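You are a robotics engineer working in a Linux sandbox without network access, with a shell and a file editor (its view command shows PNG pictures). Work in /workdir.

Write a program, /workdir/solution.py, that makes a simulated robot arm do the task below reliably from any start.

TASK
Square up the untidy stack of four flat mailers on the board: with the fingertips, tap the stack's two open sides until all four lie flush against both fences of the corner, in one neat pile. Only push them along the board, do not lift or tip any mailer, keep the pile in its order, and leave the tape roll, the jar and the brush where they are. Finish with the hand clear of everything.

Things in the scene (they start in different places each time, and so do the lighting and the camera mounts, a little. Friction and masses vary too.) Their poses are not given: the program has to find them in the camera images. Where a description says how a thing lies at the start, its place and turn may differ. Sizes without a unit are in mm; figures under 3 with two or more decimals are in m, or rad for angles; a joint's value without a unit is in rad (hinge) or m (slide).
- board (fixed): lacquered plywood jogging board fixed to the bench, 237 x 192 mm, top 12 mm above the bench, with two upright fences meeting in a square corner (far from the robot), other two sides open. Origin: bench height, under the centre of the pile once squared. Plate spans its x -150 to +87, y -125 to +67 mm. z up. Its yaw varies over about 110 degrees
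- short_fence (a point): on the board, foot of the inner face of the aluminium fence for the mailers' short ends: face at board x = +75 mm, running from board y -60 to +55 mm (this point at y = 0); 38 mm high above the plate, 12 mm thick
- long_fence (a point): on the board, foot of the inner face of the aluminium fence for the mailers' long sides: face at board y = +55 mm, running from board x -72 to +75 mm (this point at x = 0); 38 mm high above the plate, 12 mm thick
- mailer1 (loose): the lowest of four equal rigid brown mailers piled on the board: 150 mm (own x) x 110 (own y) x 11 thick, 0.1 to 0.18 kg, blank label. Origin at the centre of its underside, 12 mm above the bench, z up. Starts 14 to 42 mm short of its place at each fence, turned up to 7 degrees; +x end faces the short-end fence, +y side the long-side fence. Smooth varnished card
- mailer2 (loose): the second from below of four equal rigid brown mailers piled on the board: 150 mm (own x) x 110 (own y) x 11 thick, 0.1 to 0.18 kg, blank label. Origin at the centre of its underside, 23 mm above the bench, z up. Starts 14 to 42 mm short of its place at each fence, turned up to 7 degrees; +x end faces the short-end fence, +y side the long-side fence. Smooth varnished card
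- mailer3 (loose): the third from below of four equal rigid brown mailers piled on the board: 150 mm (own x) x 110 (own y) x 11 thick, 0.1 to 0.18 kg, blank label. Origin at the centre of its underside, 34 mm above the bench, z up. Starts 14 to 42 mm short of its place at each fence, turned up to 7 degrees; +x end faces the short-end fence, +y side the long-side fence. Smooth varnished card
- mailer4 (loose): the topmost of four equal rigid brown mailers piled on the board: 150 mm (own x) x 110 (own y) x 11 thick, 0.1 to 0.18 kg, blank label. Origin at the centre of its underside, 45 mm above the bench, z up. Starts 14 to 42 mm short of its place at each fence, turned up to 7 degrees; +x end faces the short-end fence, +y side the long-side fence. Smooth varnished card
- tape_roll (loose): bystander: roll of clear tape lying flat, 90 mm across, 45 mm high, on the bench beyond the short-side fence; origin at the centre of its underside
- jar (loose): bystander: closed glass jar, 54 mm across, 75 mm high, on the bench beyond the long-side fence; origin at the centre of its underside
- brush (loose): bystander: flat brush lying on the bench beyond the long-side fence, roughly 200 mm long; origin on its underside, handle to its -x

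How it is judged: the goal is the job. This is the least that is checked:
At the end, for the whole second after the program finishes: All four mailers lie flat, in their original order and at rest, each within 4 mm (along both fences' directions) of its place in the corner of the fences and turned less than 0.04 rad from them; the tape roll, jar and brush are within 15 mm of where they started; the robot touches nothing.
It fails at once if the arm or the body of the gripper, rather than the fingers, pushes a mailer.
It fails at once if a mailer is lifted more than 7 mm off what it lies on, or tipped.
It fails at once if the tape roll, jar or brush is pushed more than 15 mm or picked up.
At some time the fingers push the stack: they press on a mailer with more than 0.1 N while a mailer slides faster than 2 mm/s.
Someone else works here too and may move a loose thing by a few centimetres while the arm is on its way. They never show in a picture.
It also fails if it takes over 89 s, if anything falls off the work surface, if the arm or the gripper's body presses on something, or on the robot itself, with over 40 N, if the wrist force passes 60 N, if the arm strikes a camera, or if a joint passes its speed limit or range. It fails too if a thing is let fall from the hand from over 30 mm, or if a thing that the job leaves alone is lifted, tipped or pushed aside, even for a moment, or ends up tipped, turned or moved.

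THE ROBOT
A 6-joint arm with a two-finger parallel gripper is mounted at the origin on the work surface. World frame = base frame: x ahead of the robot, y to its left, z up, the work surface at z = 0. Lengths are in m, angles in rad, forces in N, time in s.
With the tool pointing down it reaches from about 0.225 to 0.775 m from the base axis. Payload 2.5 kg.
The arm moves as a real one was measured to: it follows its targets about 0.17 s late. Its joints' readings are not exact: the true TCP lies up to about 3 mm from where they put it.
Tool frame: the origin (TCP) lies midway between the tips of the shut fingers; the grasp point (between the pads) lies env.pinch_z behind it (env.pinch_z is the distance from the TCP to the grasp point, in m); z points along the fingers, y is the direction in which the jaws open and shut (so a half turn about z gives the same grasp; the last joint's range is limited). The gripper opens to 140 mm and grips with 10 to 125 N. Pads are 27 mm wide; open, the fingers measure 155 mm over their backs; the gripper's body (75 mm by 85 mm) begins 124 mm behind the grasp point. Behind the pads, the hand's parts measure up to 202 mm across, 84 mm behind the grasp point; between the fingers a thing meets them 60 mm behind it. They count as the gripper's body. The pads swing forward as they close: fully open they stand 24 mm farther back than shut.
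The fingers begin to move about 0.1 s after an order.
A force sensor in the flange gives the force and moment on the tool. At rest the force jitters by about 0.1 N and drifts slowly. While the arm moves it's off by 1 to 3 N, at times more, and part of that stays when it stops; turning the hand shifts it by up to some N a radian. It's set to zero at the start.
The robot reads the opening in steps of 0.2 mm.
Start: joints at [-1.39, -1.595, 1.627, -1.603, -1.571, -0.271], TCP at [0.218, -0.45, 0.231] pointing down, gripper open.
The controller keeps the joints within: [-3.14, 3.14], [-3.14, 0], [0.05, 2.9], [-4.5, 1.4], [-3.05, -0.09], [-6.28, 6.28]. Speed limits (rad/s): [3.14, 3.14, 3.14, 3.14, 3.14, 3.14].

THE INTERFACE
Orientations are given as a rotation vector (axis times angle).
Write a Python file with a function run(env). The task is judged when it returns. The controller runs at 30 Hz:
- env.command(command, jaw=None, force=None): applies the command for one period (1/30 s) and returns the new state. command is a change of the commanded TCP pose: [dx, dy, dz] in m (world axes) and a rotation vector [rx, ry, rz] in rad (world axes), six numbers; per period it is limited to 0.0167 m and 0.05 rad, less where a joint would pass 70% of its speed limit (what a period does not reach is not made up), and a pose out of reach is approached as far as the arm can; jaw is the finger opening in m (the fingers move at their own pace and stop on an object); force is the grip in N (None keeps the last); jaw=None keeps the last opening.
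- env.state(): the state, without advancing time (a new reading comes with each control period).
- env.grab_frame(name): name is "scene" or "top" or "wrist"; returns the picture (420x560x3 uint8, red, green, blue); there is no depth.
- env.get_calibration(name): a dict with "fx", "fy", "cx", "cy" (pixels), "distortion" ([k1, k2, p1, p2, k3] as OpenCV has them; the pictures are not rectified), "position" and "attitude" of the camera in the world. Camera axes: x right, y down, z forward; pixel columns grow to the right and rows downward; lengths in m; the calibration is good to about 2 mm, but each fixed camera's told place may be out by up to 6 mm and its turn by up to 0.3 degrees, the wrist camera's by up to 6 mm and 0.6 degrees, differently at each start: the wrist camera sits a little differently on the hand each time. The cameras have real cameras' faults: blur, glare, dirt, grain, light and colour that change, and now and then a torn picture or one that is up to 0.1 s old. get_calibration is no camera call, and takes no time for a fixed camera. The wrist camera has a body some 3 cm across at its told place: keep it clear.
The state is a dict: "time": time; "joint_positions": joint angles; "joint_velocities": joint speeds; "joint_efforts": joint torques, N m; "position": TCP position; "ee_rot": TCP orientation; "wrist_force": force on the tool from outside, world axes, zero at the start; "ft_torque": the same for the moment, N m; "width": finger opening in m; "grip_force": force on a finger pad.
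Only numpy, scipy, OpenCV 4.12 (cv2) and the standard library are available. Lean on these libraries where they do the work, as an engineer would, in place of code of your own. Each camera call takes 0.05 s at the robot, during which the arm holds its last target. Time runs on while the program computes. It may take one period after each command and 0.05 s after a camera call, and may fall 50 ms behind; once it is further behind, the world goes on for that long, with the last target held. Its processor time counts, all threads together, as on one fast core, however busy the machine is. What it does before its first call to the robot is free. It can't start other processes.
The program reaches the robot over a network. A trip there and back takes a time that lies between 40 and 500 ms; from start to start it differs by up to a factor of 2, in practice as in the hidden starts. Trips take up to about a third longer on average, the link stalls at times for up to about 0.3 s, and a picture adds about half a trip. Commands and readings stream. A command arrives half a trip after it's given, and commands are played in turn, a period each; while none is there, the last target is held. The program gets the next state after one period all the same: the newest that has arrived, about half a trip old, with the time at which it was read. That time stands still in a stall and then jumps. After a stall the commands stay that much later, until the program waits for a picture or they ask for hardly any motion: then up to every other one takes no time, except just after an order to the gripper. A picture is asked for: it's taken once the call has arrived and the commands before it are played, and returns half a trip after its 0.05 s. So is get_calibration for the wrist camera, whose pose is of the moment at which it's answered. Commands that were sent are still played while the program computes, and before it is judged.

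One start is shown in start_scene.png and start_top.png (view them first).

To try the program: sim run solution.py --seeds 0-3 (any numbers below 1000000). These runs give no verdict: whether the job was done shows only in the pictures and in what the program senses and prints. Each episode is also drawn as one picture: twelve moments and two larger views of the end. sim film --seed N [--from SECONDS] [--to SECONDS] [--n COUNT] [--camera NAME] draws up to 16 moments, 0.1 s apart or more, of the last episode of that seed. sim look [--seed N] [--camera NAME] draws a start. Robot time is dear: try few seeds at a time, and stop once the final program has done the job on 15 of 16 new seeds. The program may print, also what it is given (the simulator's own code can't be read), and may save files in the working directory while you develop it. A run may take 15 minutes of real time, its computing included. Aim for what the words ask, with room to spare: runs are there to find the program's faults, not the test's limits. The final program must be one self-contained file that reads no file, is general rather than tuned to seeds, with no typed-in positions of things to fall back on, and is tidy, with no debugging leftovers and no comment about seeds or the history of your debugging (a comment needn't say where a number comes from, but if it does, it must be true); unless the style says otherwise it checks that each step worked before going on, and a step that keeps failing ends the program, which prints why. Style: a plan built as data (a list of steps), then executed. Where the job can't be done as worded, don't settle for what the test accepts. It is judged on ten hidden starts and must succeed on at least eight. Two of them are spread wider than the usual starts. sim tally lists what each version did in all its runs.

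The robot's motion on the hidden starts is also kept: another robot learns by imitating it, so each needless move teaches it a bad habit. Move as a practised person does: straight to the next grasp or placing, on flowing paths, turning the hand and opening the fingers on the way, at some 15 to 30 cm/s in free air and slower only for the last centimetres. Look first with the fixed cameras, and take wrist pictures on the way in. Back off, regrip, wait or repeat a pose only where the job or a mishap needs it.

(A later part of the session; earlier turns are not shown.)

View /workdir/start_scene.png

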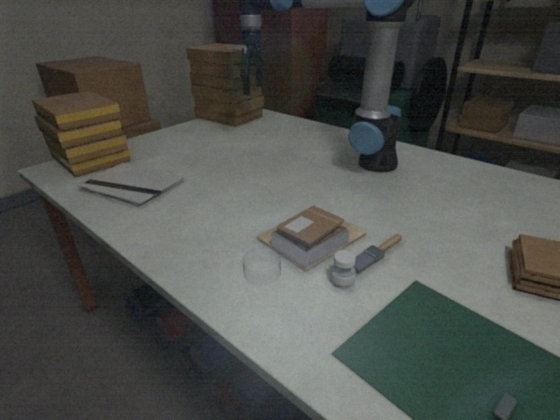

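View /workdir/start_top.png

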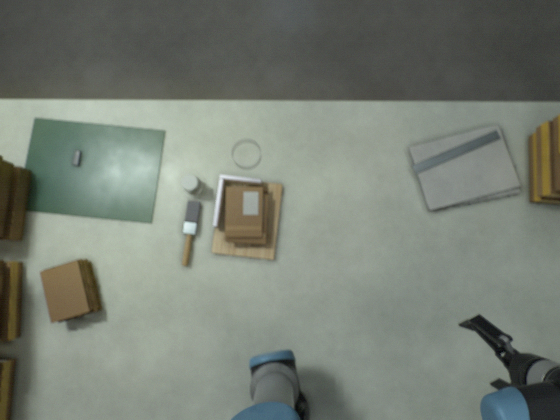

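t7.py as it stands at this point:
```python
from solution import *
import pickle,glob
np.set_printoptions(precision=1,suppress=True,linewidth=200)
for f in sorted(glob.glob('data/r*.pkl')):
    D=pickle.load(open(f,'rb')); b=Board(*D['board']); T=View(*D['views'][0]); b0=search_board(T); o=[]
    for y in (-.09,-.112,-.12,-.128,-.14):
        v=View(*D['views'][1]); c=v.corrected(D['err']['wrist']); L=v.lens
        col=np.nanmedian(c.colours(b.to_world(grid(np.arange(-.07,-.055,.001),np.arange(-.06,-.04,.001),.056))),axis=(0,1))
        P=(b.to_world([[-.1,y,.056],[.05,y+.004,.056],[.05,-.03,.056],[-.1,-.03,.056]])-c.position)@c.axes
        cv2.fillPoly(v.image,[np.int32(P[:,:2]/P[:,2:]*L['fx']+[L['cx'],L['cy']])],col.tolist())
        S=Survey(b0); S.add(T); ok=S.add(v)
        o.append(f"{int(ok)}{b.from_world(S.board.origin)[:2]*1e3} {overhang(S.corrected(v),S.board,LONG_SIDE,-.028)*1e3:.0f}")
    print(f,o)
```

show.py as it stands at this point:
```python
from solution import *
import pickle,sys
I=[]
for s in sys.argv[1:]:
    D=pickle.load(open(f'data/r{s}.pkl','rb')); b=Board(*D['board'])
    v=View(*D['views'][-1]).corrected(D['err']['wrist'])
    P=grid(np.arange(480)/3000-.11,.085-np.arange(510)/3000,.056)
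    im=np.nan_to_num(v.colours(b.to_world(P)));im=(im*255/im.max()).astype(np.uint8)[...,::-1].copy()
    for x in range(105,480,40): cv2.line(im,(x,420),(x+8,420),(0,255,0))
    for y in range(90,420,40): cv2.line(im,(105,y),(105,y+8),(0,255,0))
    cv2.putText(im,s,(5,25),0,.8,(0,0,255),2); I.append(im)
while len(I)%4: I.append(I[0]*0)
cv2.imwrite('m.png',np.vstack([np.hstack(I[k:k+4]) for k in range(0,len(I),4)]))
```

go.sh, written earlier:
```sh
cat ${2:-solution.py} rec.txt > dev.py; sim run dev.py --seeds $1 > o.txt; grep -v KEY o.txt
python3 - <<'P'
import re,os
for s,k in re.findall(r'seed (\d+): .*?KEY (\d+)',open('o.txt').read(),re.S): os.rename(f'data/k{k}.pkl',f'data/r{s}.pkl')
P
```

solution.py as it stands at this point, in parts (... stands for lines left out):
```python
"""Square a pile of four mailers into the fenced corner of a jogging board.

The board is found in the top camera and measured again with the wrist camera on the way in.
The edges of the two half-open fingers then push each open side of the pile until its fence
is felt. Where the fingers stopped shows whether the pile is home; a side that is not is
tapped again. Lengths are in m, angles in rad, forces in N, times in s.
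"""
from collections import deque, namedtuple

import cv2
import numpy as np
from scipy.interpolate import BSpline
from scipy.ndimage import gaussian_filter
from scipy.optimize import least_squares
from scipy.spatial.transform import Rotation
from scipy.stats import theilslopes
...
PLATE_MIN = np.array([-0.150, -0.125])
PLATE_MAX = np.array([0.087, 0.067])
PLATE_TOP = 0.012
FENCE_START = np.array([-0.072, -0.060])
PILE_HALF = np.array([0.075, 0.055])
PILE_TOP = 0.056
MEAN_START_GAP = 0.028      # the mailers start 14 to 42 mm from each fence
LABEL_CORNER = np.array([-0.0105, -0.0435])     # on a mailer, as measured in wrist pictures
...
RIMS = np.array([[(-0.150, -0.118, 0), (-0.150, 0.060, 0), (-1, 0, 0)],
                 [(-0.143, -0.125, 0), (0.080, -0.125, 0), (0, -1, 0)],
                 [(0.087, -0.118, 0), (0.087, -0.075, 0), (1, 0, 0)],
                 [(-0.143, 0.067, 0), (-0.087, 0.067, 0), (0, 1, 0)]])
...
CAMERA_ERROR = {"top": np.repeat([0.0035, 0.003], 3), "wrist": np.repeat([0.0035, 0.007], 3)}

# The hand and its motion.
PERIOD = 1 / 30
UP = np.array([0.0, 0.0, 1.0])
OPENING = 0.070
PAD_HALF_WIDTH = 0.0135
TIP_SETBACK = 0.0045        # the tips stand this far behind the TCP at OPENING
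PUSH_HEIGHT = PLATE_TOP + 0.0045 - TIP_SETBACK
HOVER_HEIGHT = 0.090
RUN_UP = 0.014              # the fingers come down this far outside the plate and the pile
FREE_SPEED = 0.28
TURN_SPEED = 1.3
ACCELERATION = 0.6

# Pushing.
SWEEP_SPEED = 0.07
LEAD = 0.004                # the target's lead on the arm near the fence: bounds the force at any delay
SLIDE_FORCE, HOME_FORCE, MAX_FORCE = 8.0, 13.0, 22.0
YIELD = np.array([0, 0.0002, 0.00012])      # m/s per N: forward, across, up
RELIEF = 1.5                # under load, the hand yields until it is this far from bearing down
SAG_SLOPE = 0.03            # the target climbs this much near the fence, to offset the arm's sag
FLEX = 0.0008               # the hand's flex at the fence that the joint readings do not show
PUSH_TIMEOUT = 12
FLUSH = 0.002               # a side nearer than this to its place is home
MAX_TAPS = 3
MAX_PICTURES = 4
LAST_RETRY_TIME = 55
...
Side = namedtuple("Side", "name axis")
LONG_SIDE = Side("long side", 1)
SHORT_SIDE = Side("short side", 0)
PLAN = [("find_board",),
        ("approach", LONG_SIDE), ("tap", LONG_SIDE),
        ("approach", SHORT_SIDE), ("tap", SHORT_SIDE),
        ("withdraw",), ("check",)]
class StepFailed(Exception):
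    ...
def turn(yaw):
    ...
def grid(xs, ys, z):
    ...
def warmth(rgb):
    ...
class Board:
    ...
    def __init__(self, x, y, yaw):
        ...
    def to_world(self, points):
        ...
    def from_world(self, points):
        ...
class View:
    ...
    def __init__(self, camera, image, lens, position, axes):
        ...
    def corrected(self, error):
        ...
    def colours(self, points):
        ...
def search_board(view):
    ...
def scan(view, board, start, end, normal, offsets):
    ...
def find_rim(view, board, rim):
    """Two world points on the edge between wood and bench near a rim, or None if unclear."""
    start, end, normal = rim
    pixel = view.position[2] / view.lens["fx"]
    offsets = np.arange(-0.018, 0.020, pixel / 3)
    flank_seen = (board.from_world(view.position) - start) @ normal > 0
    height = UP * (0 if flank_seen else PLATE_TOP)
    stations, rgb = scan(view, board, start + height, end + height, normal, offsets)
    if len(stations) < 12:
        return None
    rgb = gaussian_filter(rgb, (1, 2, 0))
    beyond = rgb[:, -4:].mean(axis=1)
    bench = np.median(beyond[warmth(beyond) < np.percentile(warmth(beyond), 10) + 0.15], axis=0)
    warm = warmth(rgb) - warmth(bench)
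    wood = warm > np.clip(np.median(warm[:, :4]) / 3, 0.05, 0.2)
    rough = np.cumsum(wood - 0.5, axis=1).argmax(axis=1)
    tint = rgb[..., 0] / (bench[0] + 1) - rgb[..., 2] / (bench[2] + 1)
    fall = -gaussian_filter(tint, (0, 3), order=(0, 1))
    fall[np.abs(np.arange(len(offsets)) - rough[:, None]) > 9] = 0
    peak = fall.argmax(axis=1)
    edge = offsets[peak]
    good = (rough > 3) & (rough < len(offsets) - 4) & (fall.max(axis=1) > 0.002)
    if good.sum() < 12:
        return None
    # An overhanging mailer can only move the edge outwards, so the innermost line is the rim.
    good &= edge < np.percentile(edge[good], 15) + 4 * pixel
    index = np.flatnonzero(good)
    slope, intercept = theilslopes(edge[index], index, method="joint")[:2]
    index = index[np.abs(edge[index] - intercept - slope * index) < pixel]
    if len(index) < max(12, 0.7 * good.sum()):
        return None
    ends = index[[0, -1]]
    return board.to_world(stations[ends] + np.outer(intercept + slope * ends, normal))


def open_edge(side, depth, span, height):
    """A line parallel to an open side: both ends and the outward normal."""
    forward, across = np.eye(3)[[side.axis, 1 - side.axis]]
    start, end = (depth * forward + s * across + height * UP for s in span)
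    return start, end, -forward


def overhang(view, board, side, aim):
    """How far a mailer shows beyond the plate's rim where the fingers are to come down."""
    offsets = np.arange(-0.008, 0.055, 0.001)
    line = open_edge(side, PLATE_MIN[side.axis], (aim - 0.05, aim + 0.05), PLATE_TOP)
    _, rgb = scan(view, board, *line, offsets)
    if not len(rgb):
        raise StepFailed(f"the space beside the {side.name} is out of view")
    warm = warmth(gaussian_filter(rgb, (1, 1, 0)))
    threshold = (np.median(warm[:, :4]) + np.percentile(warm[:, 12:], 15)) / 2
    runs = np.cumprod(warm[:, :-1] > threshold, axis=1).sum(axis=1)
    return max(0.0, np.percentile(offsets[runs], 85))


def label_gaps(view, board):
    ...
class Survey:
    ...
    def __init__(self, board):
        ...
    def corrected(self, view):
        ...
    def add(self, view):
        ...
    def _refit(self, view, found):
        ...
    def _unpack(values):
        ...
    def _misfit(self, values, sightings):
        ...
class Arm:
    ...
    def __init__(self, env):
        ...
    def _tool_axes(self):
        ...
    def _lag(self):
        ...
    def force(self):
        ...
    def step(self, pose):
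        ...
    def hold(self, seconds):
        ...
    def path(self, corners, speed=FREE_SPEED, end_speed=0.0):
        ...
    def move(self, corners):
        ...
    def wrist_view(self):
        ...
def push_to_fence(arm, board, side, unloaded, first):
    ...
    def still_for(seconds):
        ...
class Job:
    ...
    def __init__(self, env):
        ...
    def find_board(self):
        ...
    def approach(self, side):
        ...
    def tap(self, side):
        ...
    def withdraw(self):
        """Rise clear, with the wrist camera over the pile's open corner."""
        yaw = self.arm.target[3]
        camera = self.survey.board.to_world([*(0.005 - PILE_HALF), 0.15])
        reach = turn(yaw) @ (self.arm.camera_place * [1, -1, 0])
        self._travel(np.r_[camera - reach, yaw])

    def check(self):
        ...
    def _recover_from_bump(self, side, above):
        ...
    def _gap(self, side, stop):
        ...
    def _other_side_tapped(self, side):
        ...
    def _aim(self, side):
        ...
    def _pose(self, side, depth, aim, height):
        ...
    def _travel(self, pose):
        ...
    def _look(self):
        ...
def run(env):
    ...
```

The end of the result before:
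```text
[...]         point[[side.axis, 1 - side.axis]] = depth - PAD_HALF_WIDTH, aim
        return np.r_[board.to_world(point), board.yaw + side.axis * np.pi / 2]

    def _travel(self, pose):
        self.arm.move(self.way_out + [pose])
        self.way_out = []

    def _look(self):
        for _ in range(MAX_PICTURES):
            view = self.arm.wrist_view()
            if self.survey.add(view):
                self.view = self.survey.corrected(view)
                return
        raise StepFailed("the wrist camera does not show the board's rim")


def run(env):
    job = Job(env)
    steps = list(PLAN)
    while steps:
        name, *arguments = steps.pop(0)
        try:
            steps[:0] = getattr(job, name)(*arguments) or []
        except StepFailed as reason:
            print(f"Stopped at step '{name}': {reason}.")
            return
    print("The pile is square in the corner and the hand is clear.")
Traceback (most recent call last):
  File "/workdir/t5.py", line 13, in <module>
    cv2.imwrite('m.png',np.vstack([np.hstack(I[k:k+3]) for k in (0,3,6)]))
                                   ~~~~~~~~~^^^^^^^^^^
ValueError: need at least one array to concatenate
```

```bash
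cd /workdir; python3 - <<'E'
s=open('solution.py').read()
a=s.index("def open_edge"); b=s.index("def overhang")
s=s[:a]+s[b:]
s=s.replace("""    line = open_edge(side, PLATE_MIN[side.axis], (aim - 0.05, aim + 0.05), PLATE_TOP)
    _, rgb = scan(view, board, *line, offsets)
""","""    forward, across = np.eye(3)[[side.axis, 1 - side.axis]]
    middle = PLATE_MIN[side.axis] * forward + aim * across + PLATE_TOP * UP
    _, rgb = scan(view, board, middle - 0.05 * across, middle + 0.05 * across, -forward, offsets)
""")
s=s.replace("max(12, 0.7 * good.sum())","max(12, 0.45 * good.sum())")
s=s.replace("""is felt. Where the fingers stopped shows whether the pile is home; a side that is not is
tapped again. Lengths""","""is felt. Where the fingers stopped and a last picture show whether the pile is home; a side
that is not is tapped again. Lengths""")
s=s.replace("PUSH_HEIGHT = PLATE_TOP + 0.0045 - TIP_SETBACK","TIP_CLEARANCE = 0.0045      # off the plate, yet low enough to meet the lowest mailer\nPUSH_HEIGHT = PLATE_TOP + TIP_CLEARANCE - TIP_SETBACK")
s=s.replace("# the target's lead on the arm near the fence: bounds the force at any delay","# the target's lead on the arm near the fence, which bounds the force")
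open('solution.py','w').write(s)
E
python3 t7.py | grep -c "'0\["; bash go.sh 200-207 | grep -v -e ' True ' -e drawn; python3 show.py 200 201 202 203 204 205 206 207
```

View /workdir/m.png

```text
0
seed 200: ran (18.5 s, 0.19 s of it while the program computed)
  peaks (forces smoothed over 0.04 s; joint_speed as a share of its limit): {'wrist_N': 25.89, 'joint_speed': 0.49}
  printed:
      push long side 4.8 s F [ -3.3 -21.5  -1.6] [0.6 0.1 8. ] d [-0.7 75.   2. ]
      push short side 3.2 s F [-26.4  -1.4  -1.3] [0.2 0.9 1.3] d [81.2  0.3  0.2]
    Gap behind the long side: -0.9 mm by touch, -1.5 mm by sight
    Gap behind the short side: -0.8 mm by touch, -0.5 mm by sight
    The pile is square in the corner and the hand is clear.
seed 201: ran (18.49 s, 0.17 s of it while the program computed)
  peaks (forces smoothed over 0.04 s; joint_speed as a share of its limit): {'wrist_N': 32.48, 'joint_speed': 0.5}
  printed:
      push long side 4.1 s F [ -4.  -28.3  -2.5] [2.  0.9 8.9] d [-0.4 72.8  1. ]
      push short side 4.3 s F [-27.9  -5.9  -3.7] [ 0.3  1.  17.9] d [81.2 -0.2  2.1]
    Gap behind the long side: -0.0 mm by touch, 0.5 mm by sight
    Gap behind the short side: -2.0 mm by touch, -0.5 mm by sight
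    The pile is square in the corner and the hand is clear.
seed 202: ran (18.88 s, 0.16 s of it while the program computed)
  peaks (forces smoothed over 0.04 s; joint_speed as a share of its limit): {'wrist_N': 26.04, 'joint_speed': 0.46}
  printed:
      push long side 4.1 s F [ -2.8 -25.2  -1.8] [1.2 1.1 1.1] d [-0.5 76.8  0.2]
      push short side 4.5 s F [-24.5  -2.9  -3.2] [ 0.6  0.9 11.8] d [81.  -0.2  2. ]
    Gap behind the long side: 0.8 mm by touch, -1.0 mm by sight
    Gap behind the short side: -1.7 mm by touch, -0.5 mm by sight
    The pile is square in the corner and the hand is clear.
seed 203: ran (20.62 s, 0.17 s of it while the program computed)
  peaks (forces smoothed over 0.04 s; joint_speed as a share of its limit): {'wrist_N': 24.07, 'joint_speed': 0.48}
  printed:
      push long side 5.3 s F [ -1.8 -22.5  -1. ] [1.3 0.4 4.5] d [-0.1 72.6  2. ]
      push short side 3.9 s F [-23.8  -2.6  -1. ] [1.1 1.7 4.6] d [80.2  0.1  0.7]
    Gap behind the long side: -0.9 mm by touch, -1.0 mm by sight
    Gap behind the short side: -0.6 mm by touch, -0.0 mm by sight
    The pile is square in the corner and the hand is clear.
seed 204: ran (19.76 s, 0.1 s of it while the program computed)
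  peaks (forces smoothed over 0.04 s; joint_speed as a share of its limit): {'wrist_N': 24.73, 'joint_speed': 0.47}
  printed:
      push long side 4.8 s F [ -1.4 -23.7  -3.9] [ 1.7  0.4 14.3] d [ 0.1 72.5  1.9]
      push short side 3.9 s F [-24.5  -1.1  -1.3] [0.5 0.9 0.7] d [82.2  0.4  0.2]
    Gap behind the long side: -0.6 mm by touch, -1.0 mm by sight
    Gap behind the short side: -1.8 mm by touch, 0.5 mm by sight
    The pile is square in the corner and the hand is clear.
seed 205: ran (18.75 s, 0.17 s of it while the program computed)
  peaks (forces smoothed over 0.04 s; joint_speed as a share of its limit): {'wrist_N': 24.64, 'joint_speed': 0.48}
  printed:
      push long side 4.2 s F [ -1.8 -24.3  -2.2] [ 1.2  0.9 10.4] d [-0.4 68.8  2. ]
      push short side 3.8 s F [-24.4  -2.   -0.6] [0.7 1.  3.4] d [83.3  0.1  0.6]
    Gap behind the long side: -1.0 mm by touch
    Gap behind the short side: -2.3 mm by touch
    The pile is square in the corner and the hand is clear.
seed 206: ran (18.17 s, 0.17 s of it while the program computed)
  peaks (forces smoothed over 0.04 s; joint_speed as a share of its limit): {'wrist_N': 27.27, 'joint_speed': 0.49}
  printed:
      push long side 4.0 s F [ -3.3 -25.3  -3.3] [ 1.3  0.2 11.5] d [-0.4 71.4  1.6]
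      push short side 3.8 s F [-24.1  -3.9  -1.1] [1.  1.3 7.4] d [81.  -0.1  0.9]
    Gap behind the long side: -0.6 mm by touch, 0.5 mm by sight
    Gap behind the short side: -1.5 mm by touch, -0.5 mm by sight
    The pile is square in the corner and the hand is clear.
seed 207: ran (17.29 s, 0.12 s of it while the program computed)
  peaks (forces smoothed over 0.04 s; joint_speed as a share of its limit): {'wrist_N': 37.24, 'joint_speed': 0.51}
  printed:
      push long side 3.7 s F [ -3.9 -28.2  -2. ] [0.8 0.7 6.6] d [-0.5 71.8  0.9]
      push short side 3.7 s F [-29.3  -6.5  -3. ] [ 0.3  1.5 23.1] d [80.8 -0.2  2. ]
    Gap behind the long side: -0.3 mm by touch
    Gap behind the short side: -1.7 mm by touch
    The pile is square in the corner and the hand is clear.
8 run
```

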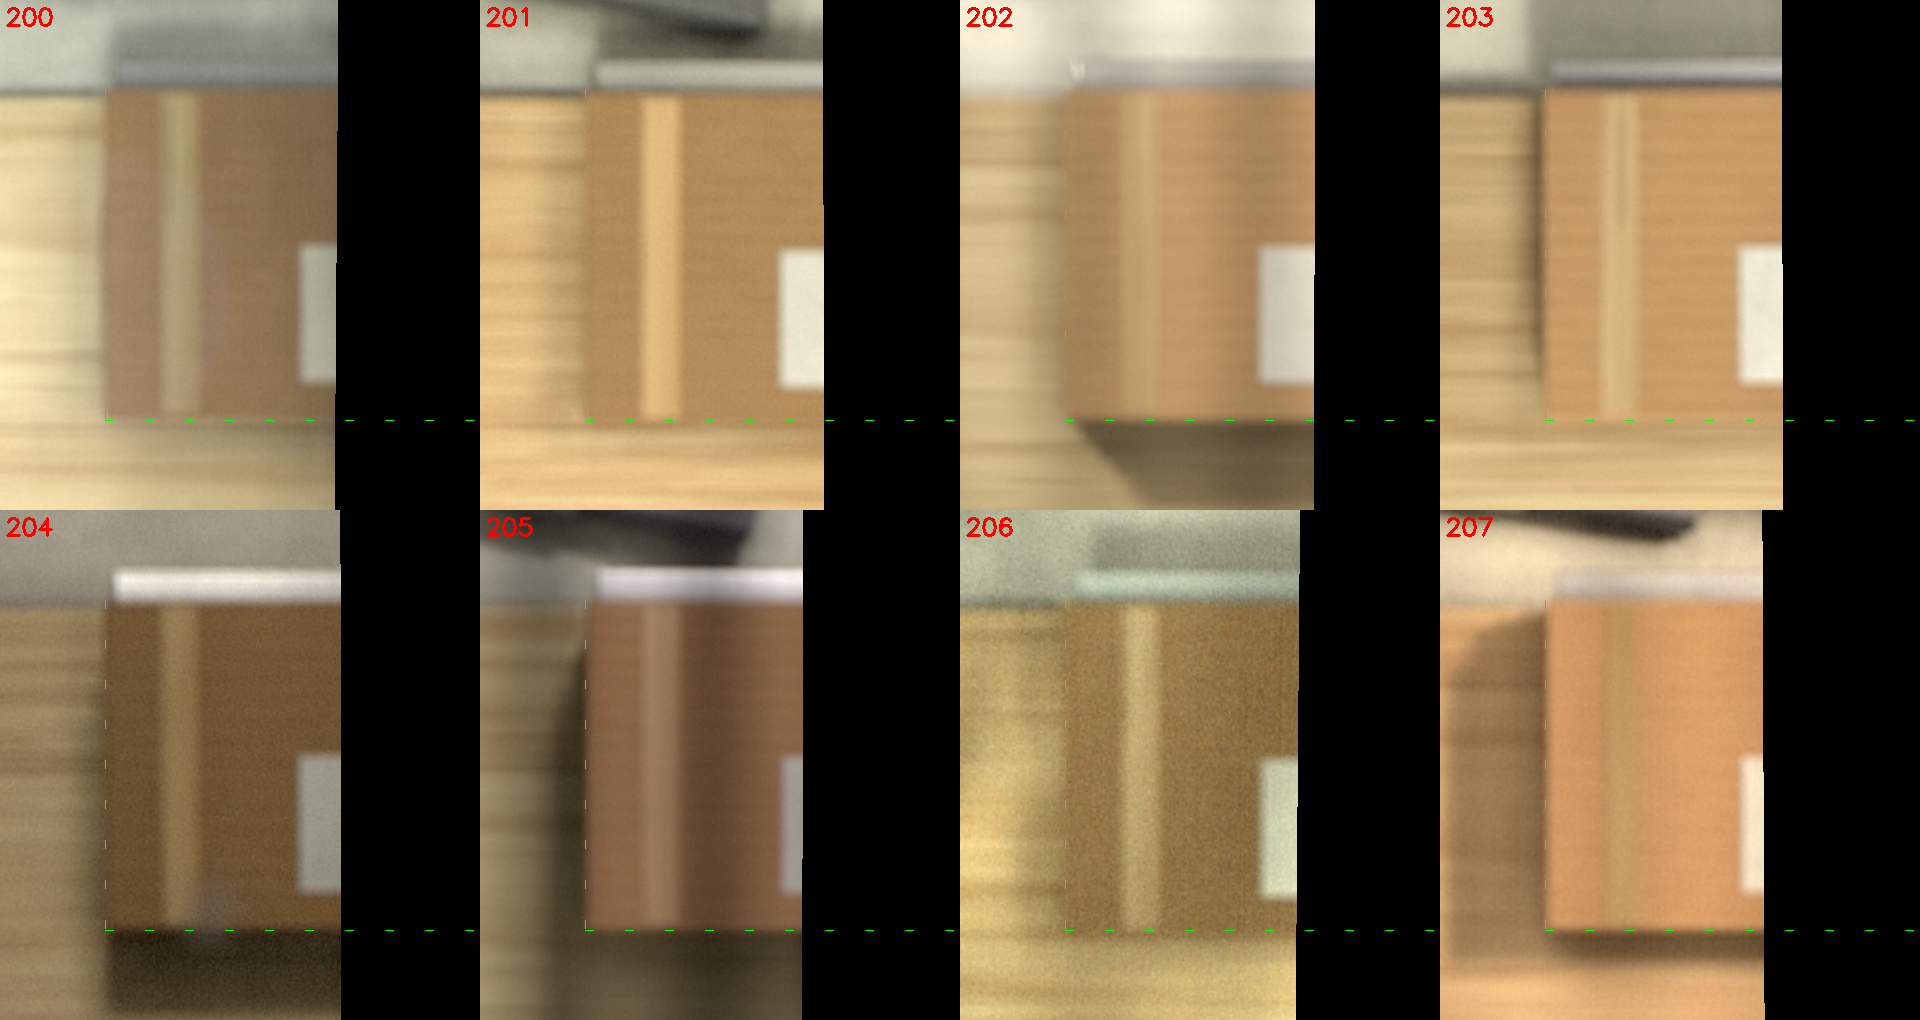

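```bash
cd /workdir; sed -i 's/\[\*(0.005 - PILE_HALF), 0.15\]/[*(0.012 - PILE_HALF), 0.18]/' solution.py; sim run solution.py --seeds 300-307 | tee f1.txt
```

```text
seed 300: ran (18.0 s, 0.12 s of it while the program computed)
  peaks (forces smoothed over 0.04 s; joint_speed as a share of its limit): {'wrist_N': 29.3, 'joint_speed': 0.52}
  printed:
    Gap behind the long side: -0.9 mm by touch, -0.5 mm by sight
    Gap behind the short side: -1.2 mm by touch, -0.0 mm by sight
    The pile is square in the corner and the hand is clear.
seed 301: ran (18.72 s, 0.12 s of it while the program computed)
  peaks (forces smoothed over 0.04 s; joint_speed as a share of its limit): {'wrist_N': 32.75, 'joint_speed': 0.41}
  printed:
    Gap behind the long side: 1.0 mm by touch, 0.5 mm by sight
    Gap behind the short side: -0.4 mm by touch, -0.0 mm by sight
    The pile is square in the corner and the hand is clear.
seed 302: ran (20.68 s, 0.11 s of it while the program computed)
  peaks (forces smoothed over 0.04 s; joint_speed as a share of its limit): {'wrist_N': 30.7, 'joint_speed': 0.52}
  printed:
    Gap behind the long side: -1.1 mm by touch, -0.5 mm by sight
    Gap behind the short side: -1.4 mm by touch, -0.5 mm by sight
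    The pile is square in the corner and the hand is clear.
seed 303: ran (19.52 s, 0.1 s of it while the program computed)
  peaks (forces smoothed over 0.04 s; joint_speed as a share of its limit): {'wrist_N': 25.83, 'joint_speed': 0.49}
  printed:
    Gap behind the long side: -0.8 mm by touch, -0.5 mm by sight
    Gap behind the short side: -1.3 mm by touch, -0.0 mm by sight
    The pile is square in the corner and the hand is clear.
seed 304: ran (17.12 s, 0.08 s of it while the program computed)
  peaks (forces smoothed over 0.04 s; joint_speed as a share of its limit): {'wrist_N': 29.66, 'joint_speed': 0.49}
  printed:
    Gap behind the long side: 0.4 mm by touch, -0.5 mm by sight
    Gap behind the short side: -2.5 mm by touch, -0.5 mm by sight
    The pile is square in the corner and the hand is clear.
seed 305: ran (18.59 s, 0.08 s of it while the program computed)
  peaks (forces smoothed over 0.04 s; joint_speed as a share of its limit): {'wrist_N': 27.28, 'joint_speed': 0.49}
  printed:
    Gap behind the long side: -0.5 mm by touch, -0.5 mm by sight
    Gap behind the short side: -1.6 mm by touch, -0.5 mm by sight
    The pile is square in the corner and the hand is clear.
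seed 306: ran (19.35 s, 0.1 s of it while the program computed)
  peaks (forces smoothed over 0.04 s; joint_speed as a share of its limit): {'wrist_N': 30.2, 'joint_speed': 0.42}
  printed:
    Gap behind the long side: 1.2 mm by touch, -0.0 mm by sight
    Gap behind the short side: -0.7 mm by touch, -0.0 mm by sight
    The pile is square in the corner and the hand is clear.
seed 307: ran (17.55 s, 0.12 s of it while the program computed)
  peaks (forces smoothed over 0.04 s; joint_speed as a share of its limit): {'wrist_N': 34.25, 'joint_speed': 0.44}
  printed:
    Gap behind the long side: 1.6 mm by touch, -0.5 mm by sight
    Gap behind the short side: -1.6 mm by touch, -0.5 mm by sight
    The pile is square in the corner and the hand is clear.
seed 300 drawn, picture: /workdir/pics/film_50_300.png
seed 301 drawn, picture: /workdir/pics/film_50_301.png
seed 302 drawn, picture: /workdir/pics/film_50_302.png
seed 303 drawn, picture: /workdir/pics/film_50_303.png
seed 304 drawn, picture: /workdir/pics/film_50_304.png
seed 305 drawn, picture: /workdir/pics/film_50_305.png
seed 306 drawn, picture: /workdir/pics/film_50_306.png
seed 307 drawn, picture: /workdir/pics/film_50_307.png
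8 run
```

```bash
cd /workdir; sim run solution.py --seeds 308-315 | tee f2.txt | grep -v drawn; python3 - <<'E'
import re,cv2,numpy as np
F=re.findall(r'picture: (\S+)',open('f1.txt').read()+open('f2.txt').read())
I=[cv2.imread(f) for f in F]
W=[cv2.resize(i[675:915,110:430],None,fx=1.5,fy=1.5,interpolation=cv2.INTER_CUBIC) for i in I]
cv2.imwrite('m.png',np.vstack([np.hstack(W[k:k+4]) for k in range(0,16,4)]))
S=[np.hstack([i[50:200,40:270],i[500:650,940:1170]]) for i in I]
cv2.imwrite('m2.png',np.vstack([np.hstack(S[k:k+4]) for k in range(0,16,4)]))
E
```

View /workdir/m.png

View /workdir/m2.png

View /workdir/pics/film_50_307.png

```text
seed 308: ran (17.86 s, 0.11 s of it while the program computed)
  peaks (forces smoothed over 0.04 s; joint_speed as a share of its limit): {'wrist_N': 27.55, 'joint_speed': 0.49}
  printed:
    Gap behind the long side: -0.4 mm by touch, -0.5 mm by sight
    Gap behind the short side: -1.6 mm by touch, -0.0 mm by sight
    The pile is square in the corner and the hand is clear.
seed 309: ran (19.54 s, 0.09 s of it while the program computed)
  peaks (forces smoothed over 0.04 s; joint_speed as a share of its limit): {'wrist_N': 36.2, 'joint_speed': 0.48}
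  printed:
    Gap behind the long side: 1.1 mm by touch, -0.5 mm by sight
    Gap behind the short side: -1.3 mm by touch, -0.5 mm by sight
    The pile is square in the corner and the hand is clear.
seed 310: ran (17.73 s, 0.1 s of it while the program computed)
  peaks (forces smoothed over 0.04 s; joint_speed as a share of its limit): {'wrist_N': 36.69, 'joint_speed': 0.52}
  printed:
    Gap behind the long side: -0.4 mm by touch, -1.0 mm by sight
    Gap behind the short side: -1.4 mm by touch, -0.0 mm by sight
    The pile is square in the corner and the hand is clear.
seed 311: ran (18.93 s, 0.11 s of it while the program computed)
  peaks (forces smoothed over 0.04 s; joint_speed as a share of its limit): {'wrist_N': 27.49, 'joint_speed': 0.48}
  printed:
    Gap behind the long side: 0.3 mm by touch, -0.5 mm by sight
    Gap behind the short side: -1.3 mm by touch, -0.5 mm by sight
    The pile is square in the corner and the hand is clear.
seed 312: ran (19.64 s, 0.11 s of it while the program computed)
  peaks (forces smoothed over 0.04 s; joint_speed as a share of its limit): {'wrist_N': 25.06, 'joint_speed': 0.48}
  printed:
    Gap behind the long side: -1.2 mm by touch, -1.0 mm by sight
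    Gap behind the short side: -1.5 mm by touch, -0.5 mm by sight
    The pile is square in the corner and the hand is clear.
seed 313: ran (17.34 s, 0.09 s of it while the program computed)
  peaks (forces smoothed over 0.04 s; joint_speed as a share of its limit): {'wrist_N': 28.35, 'joint_speed': 0.49}
  printed:
    Gap behind the long side: -0.6 mm by touch, -0.5 mm by sight
    Gap behind the short side: -1.2 mm by touch, -0.5 mm by sight
    The pile is square in the corner and the hand is clear.
seed 314: ran (18.59 s, 0.1 s of it while the program computed)
  peaks (forces smoothed over 0.04 s; joint_speed as a share of its limit): {'wrist_N': 26.64, 'joint_speed': 0.48}
  printed:
    Gap behind the long side: -0.3 mm by touch, -1.5 mm by sight
    Gap behind the short side: -1.5 mm by touch, -0.5 mm by sight
    The pile is square in the corner and the hand is clear.
seed 315: ran (18.82 s, 0.11 s of it while the program computed)
  peaks (forces smoothed over 0.04 s; joint_speed as a share of its limit): {'wrist_N': 30.38, 'joint_speed': 0.46}
  printed:
    Gap behind the long side: 0.5 mm by touch, -0.5 mm by sight
    Gap behind the short side: -1.4 mm by touch, -1.0 mm by sight
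    The pile is square in the corner and the hand is clear.
8 run
```

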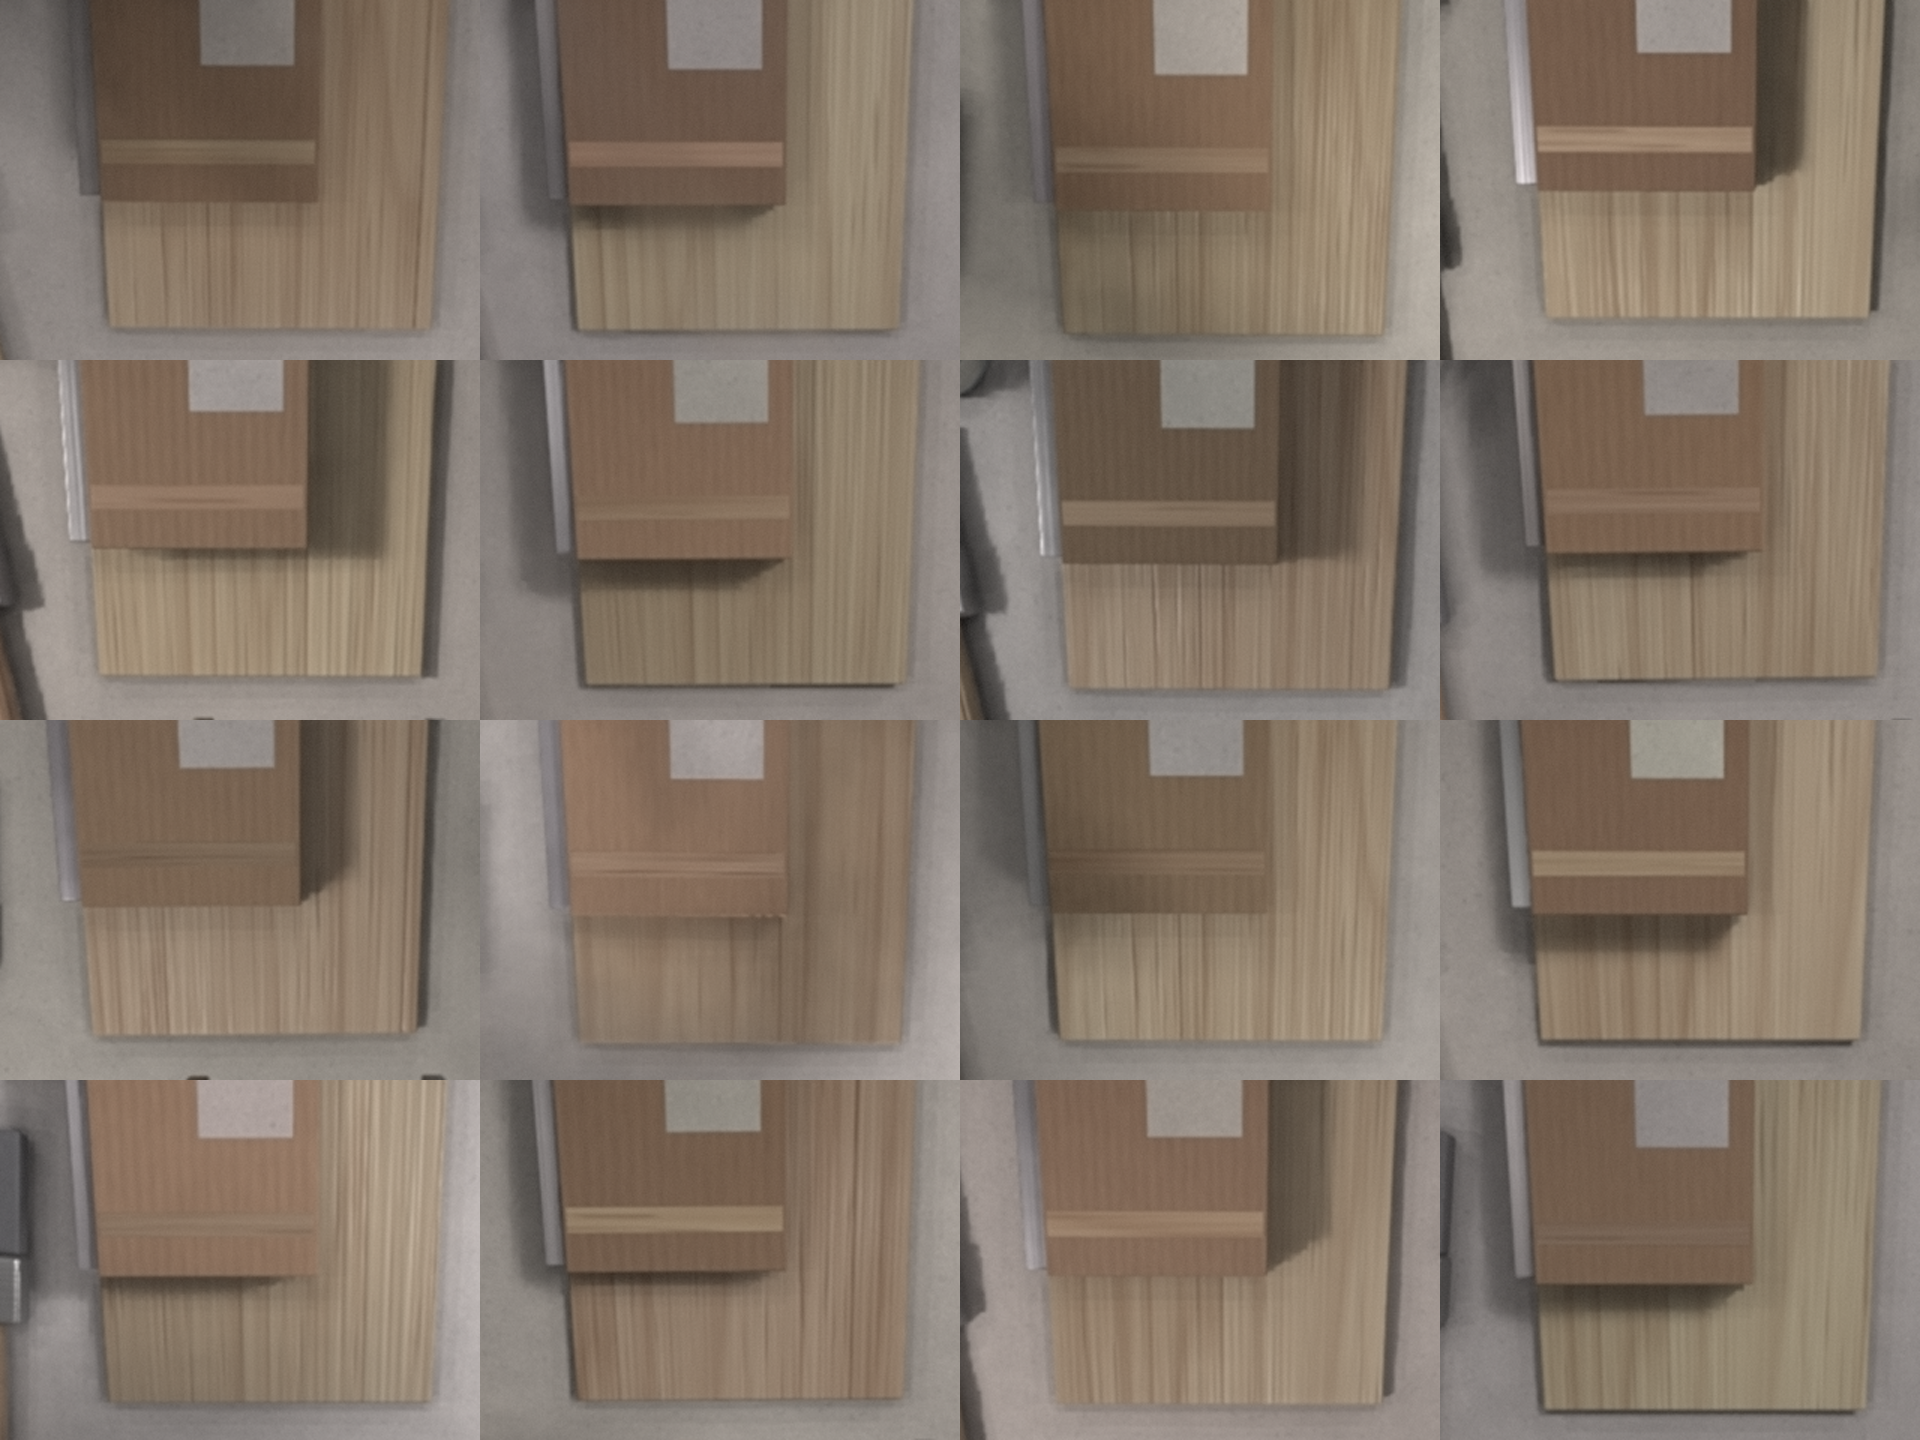

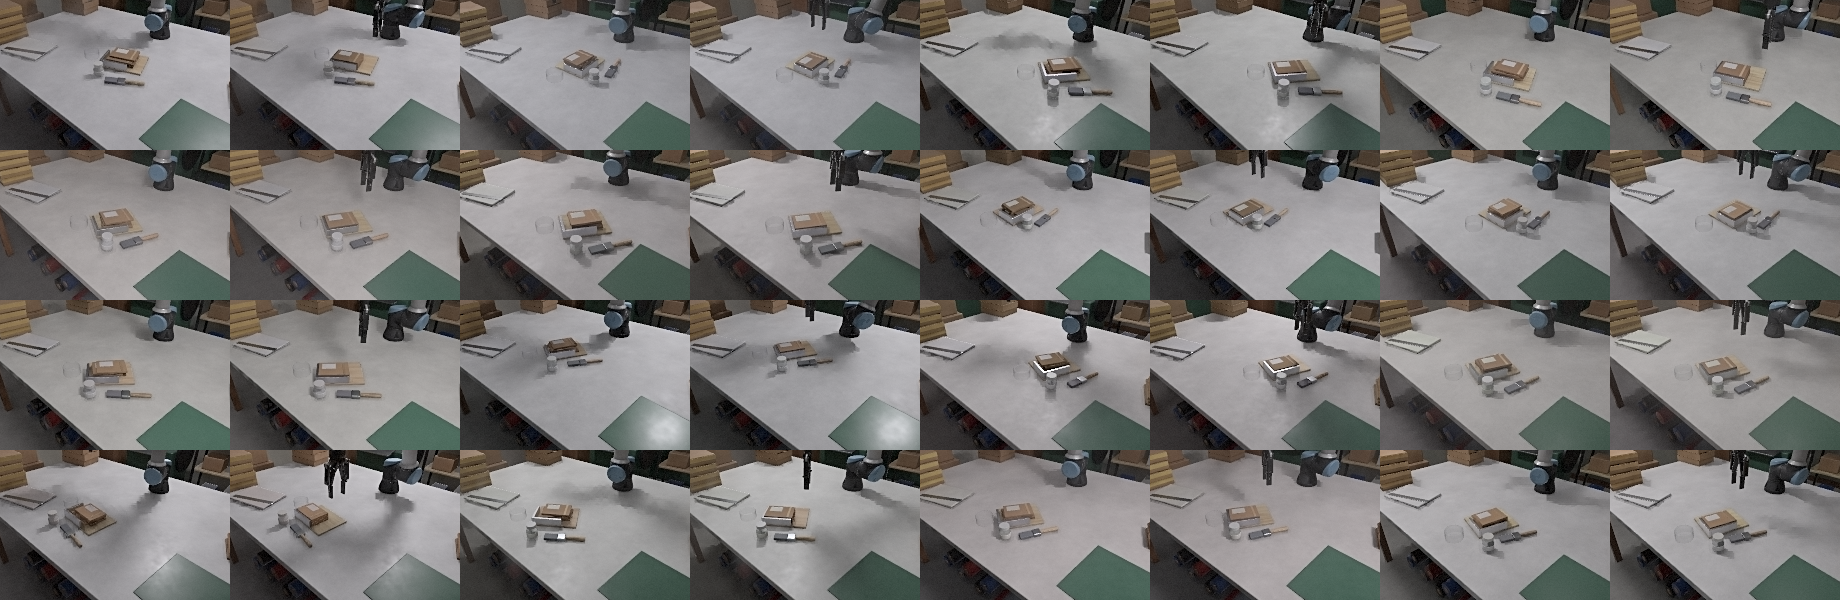

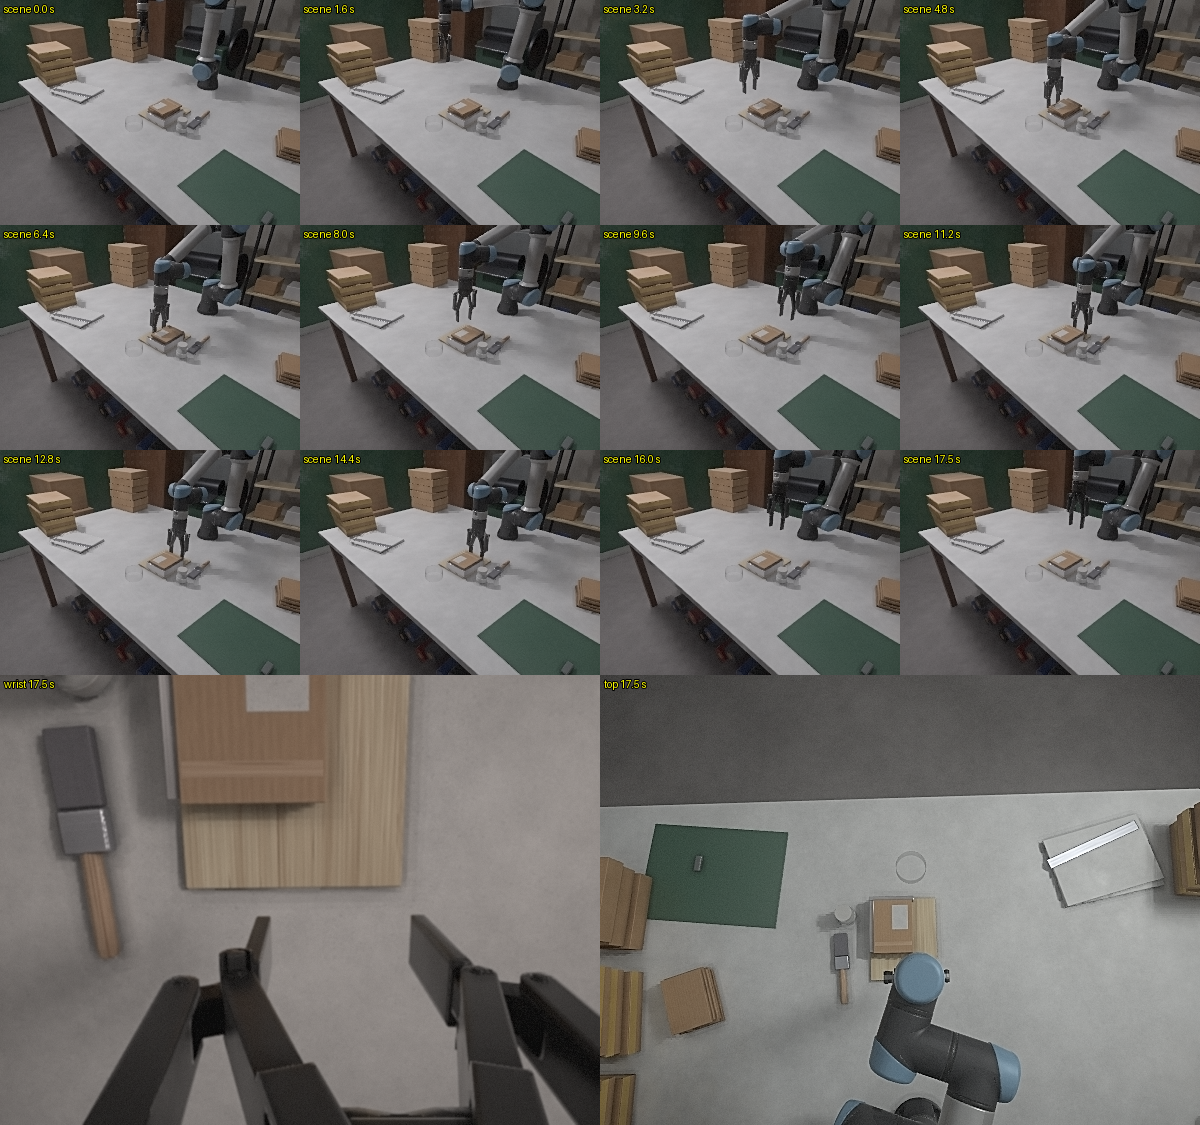

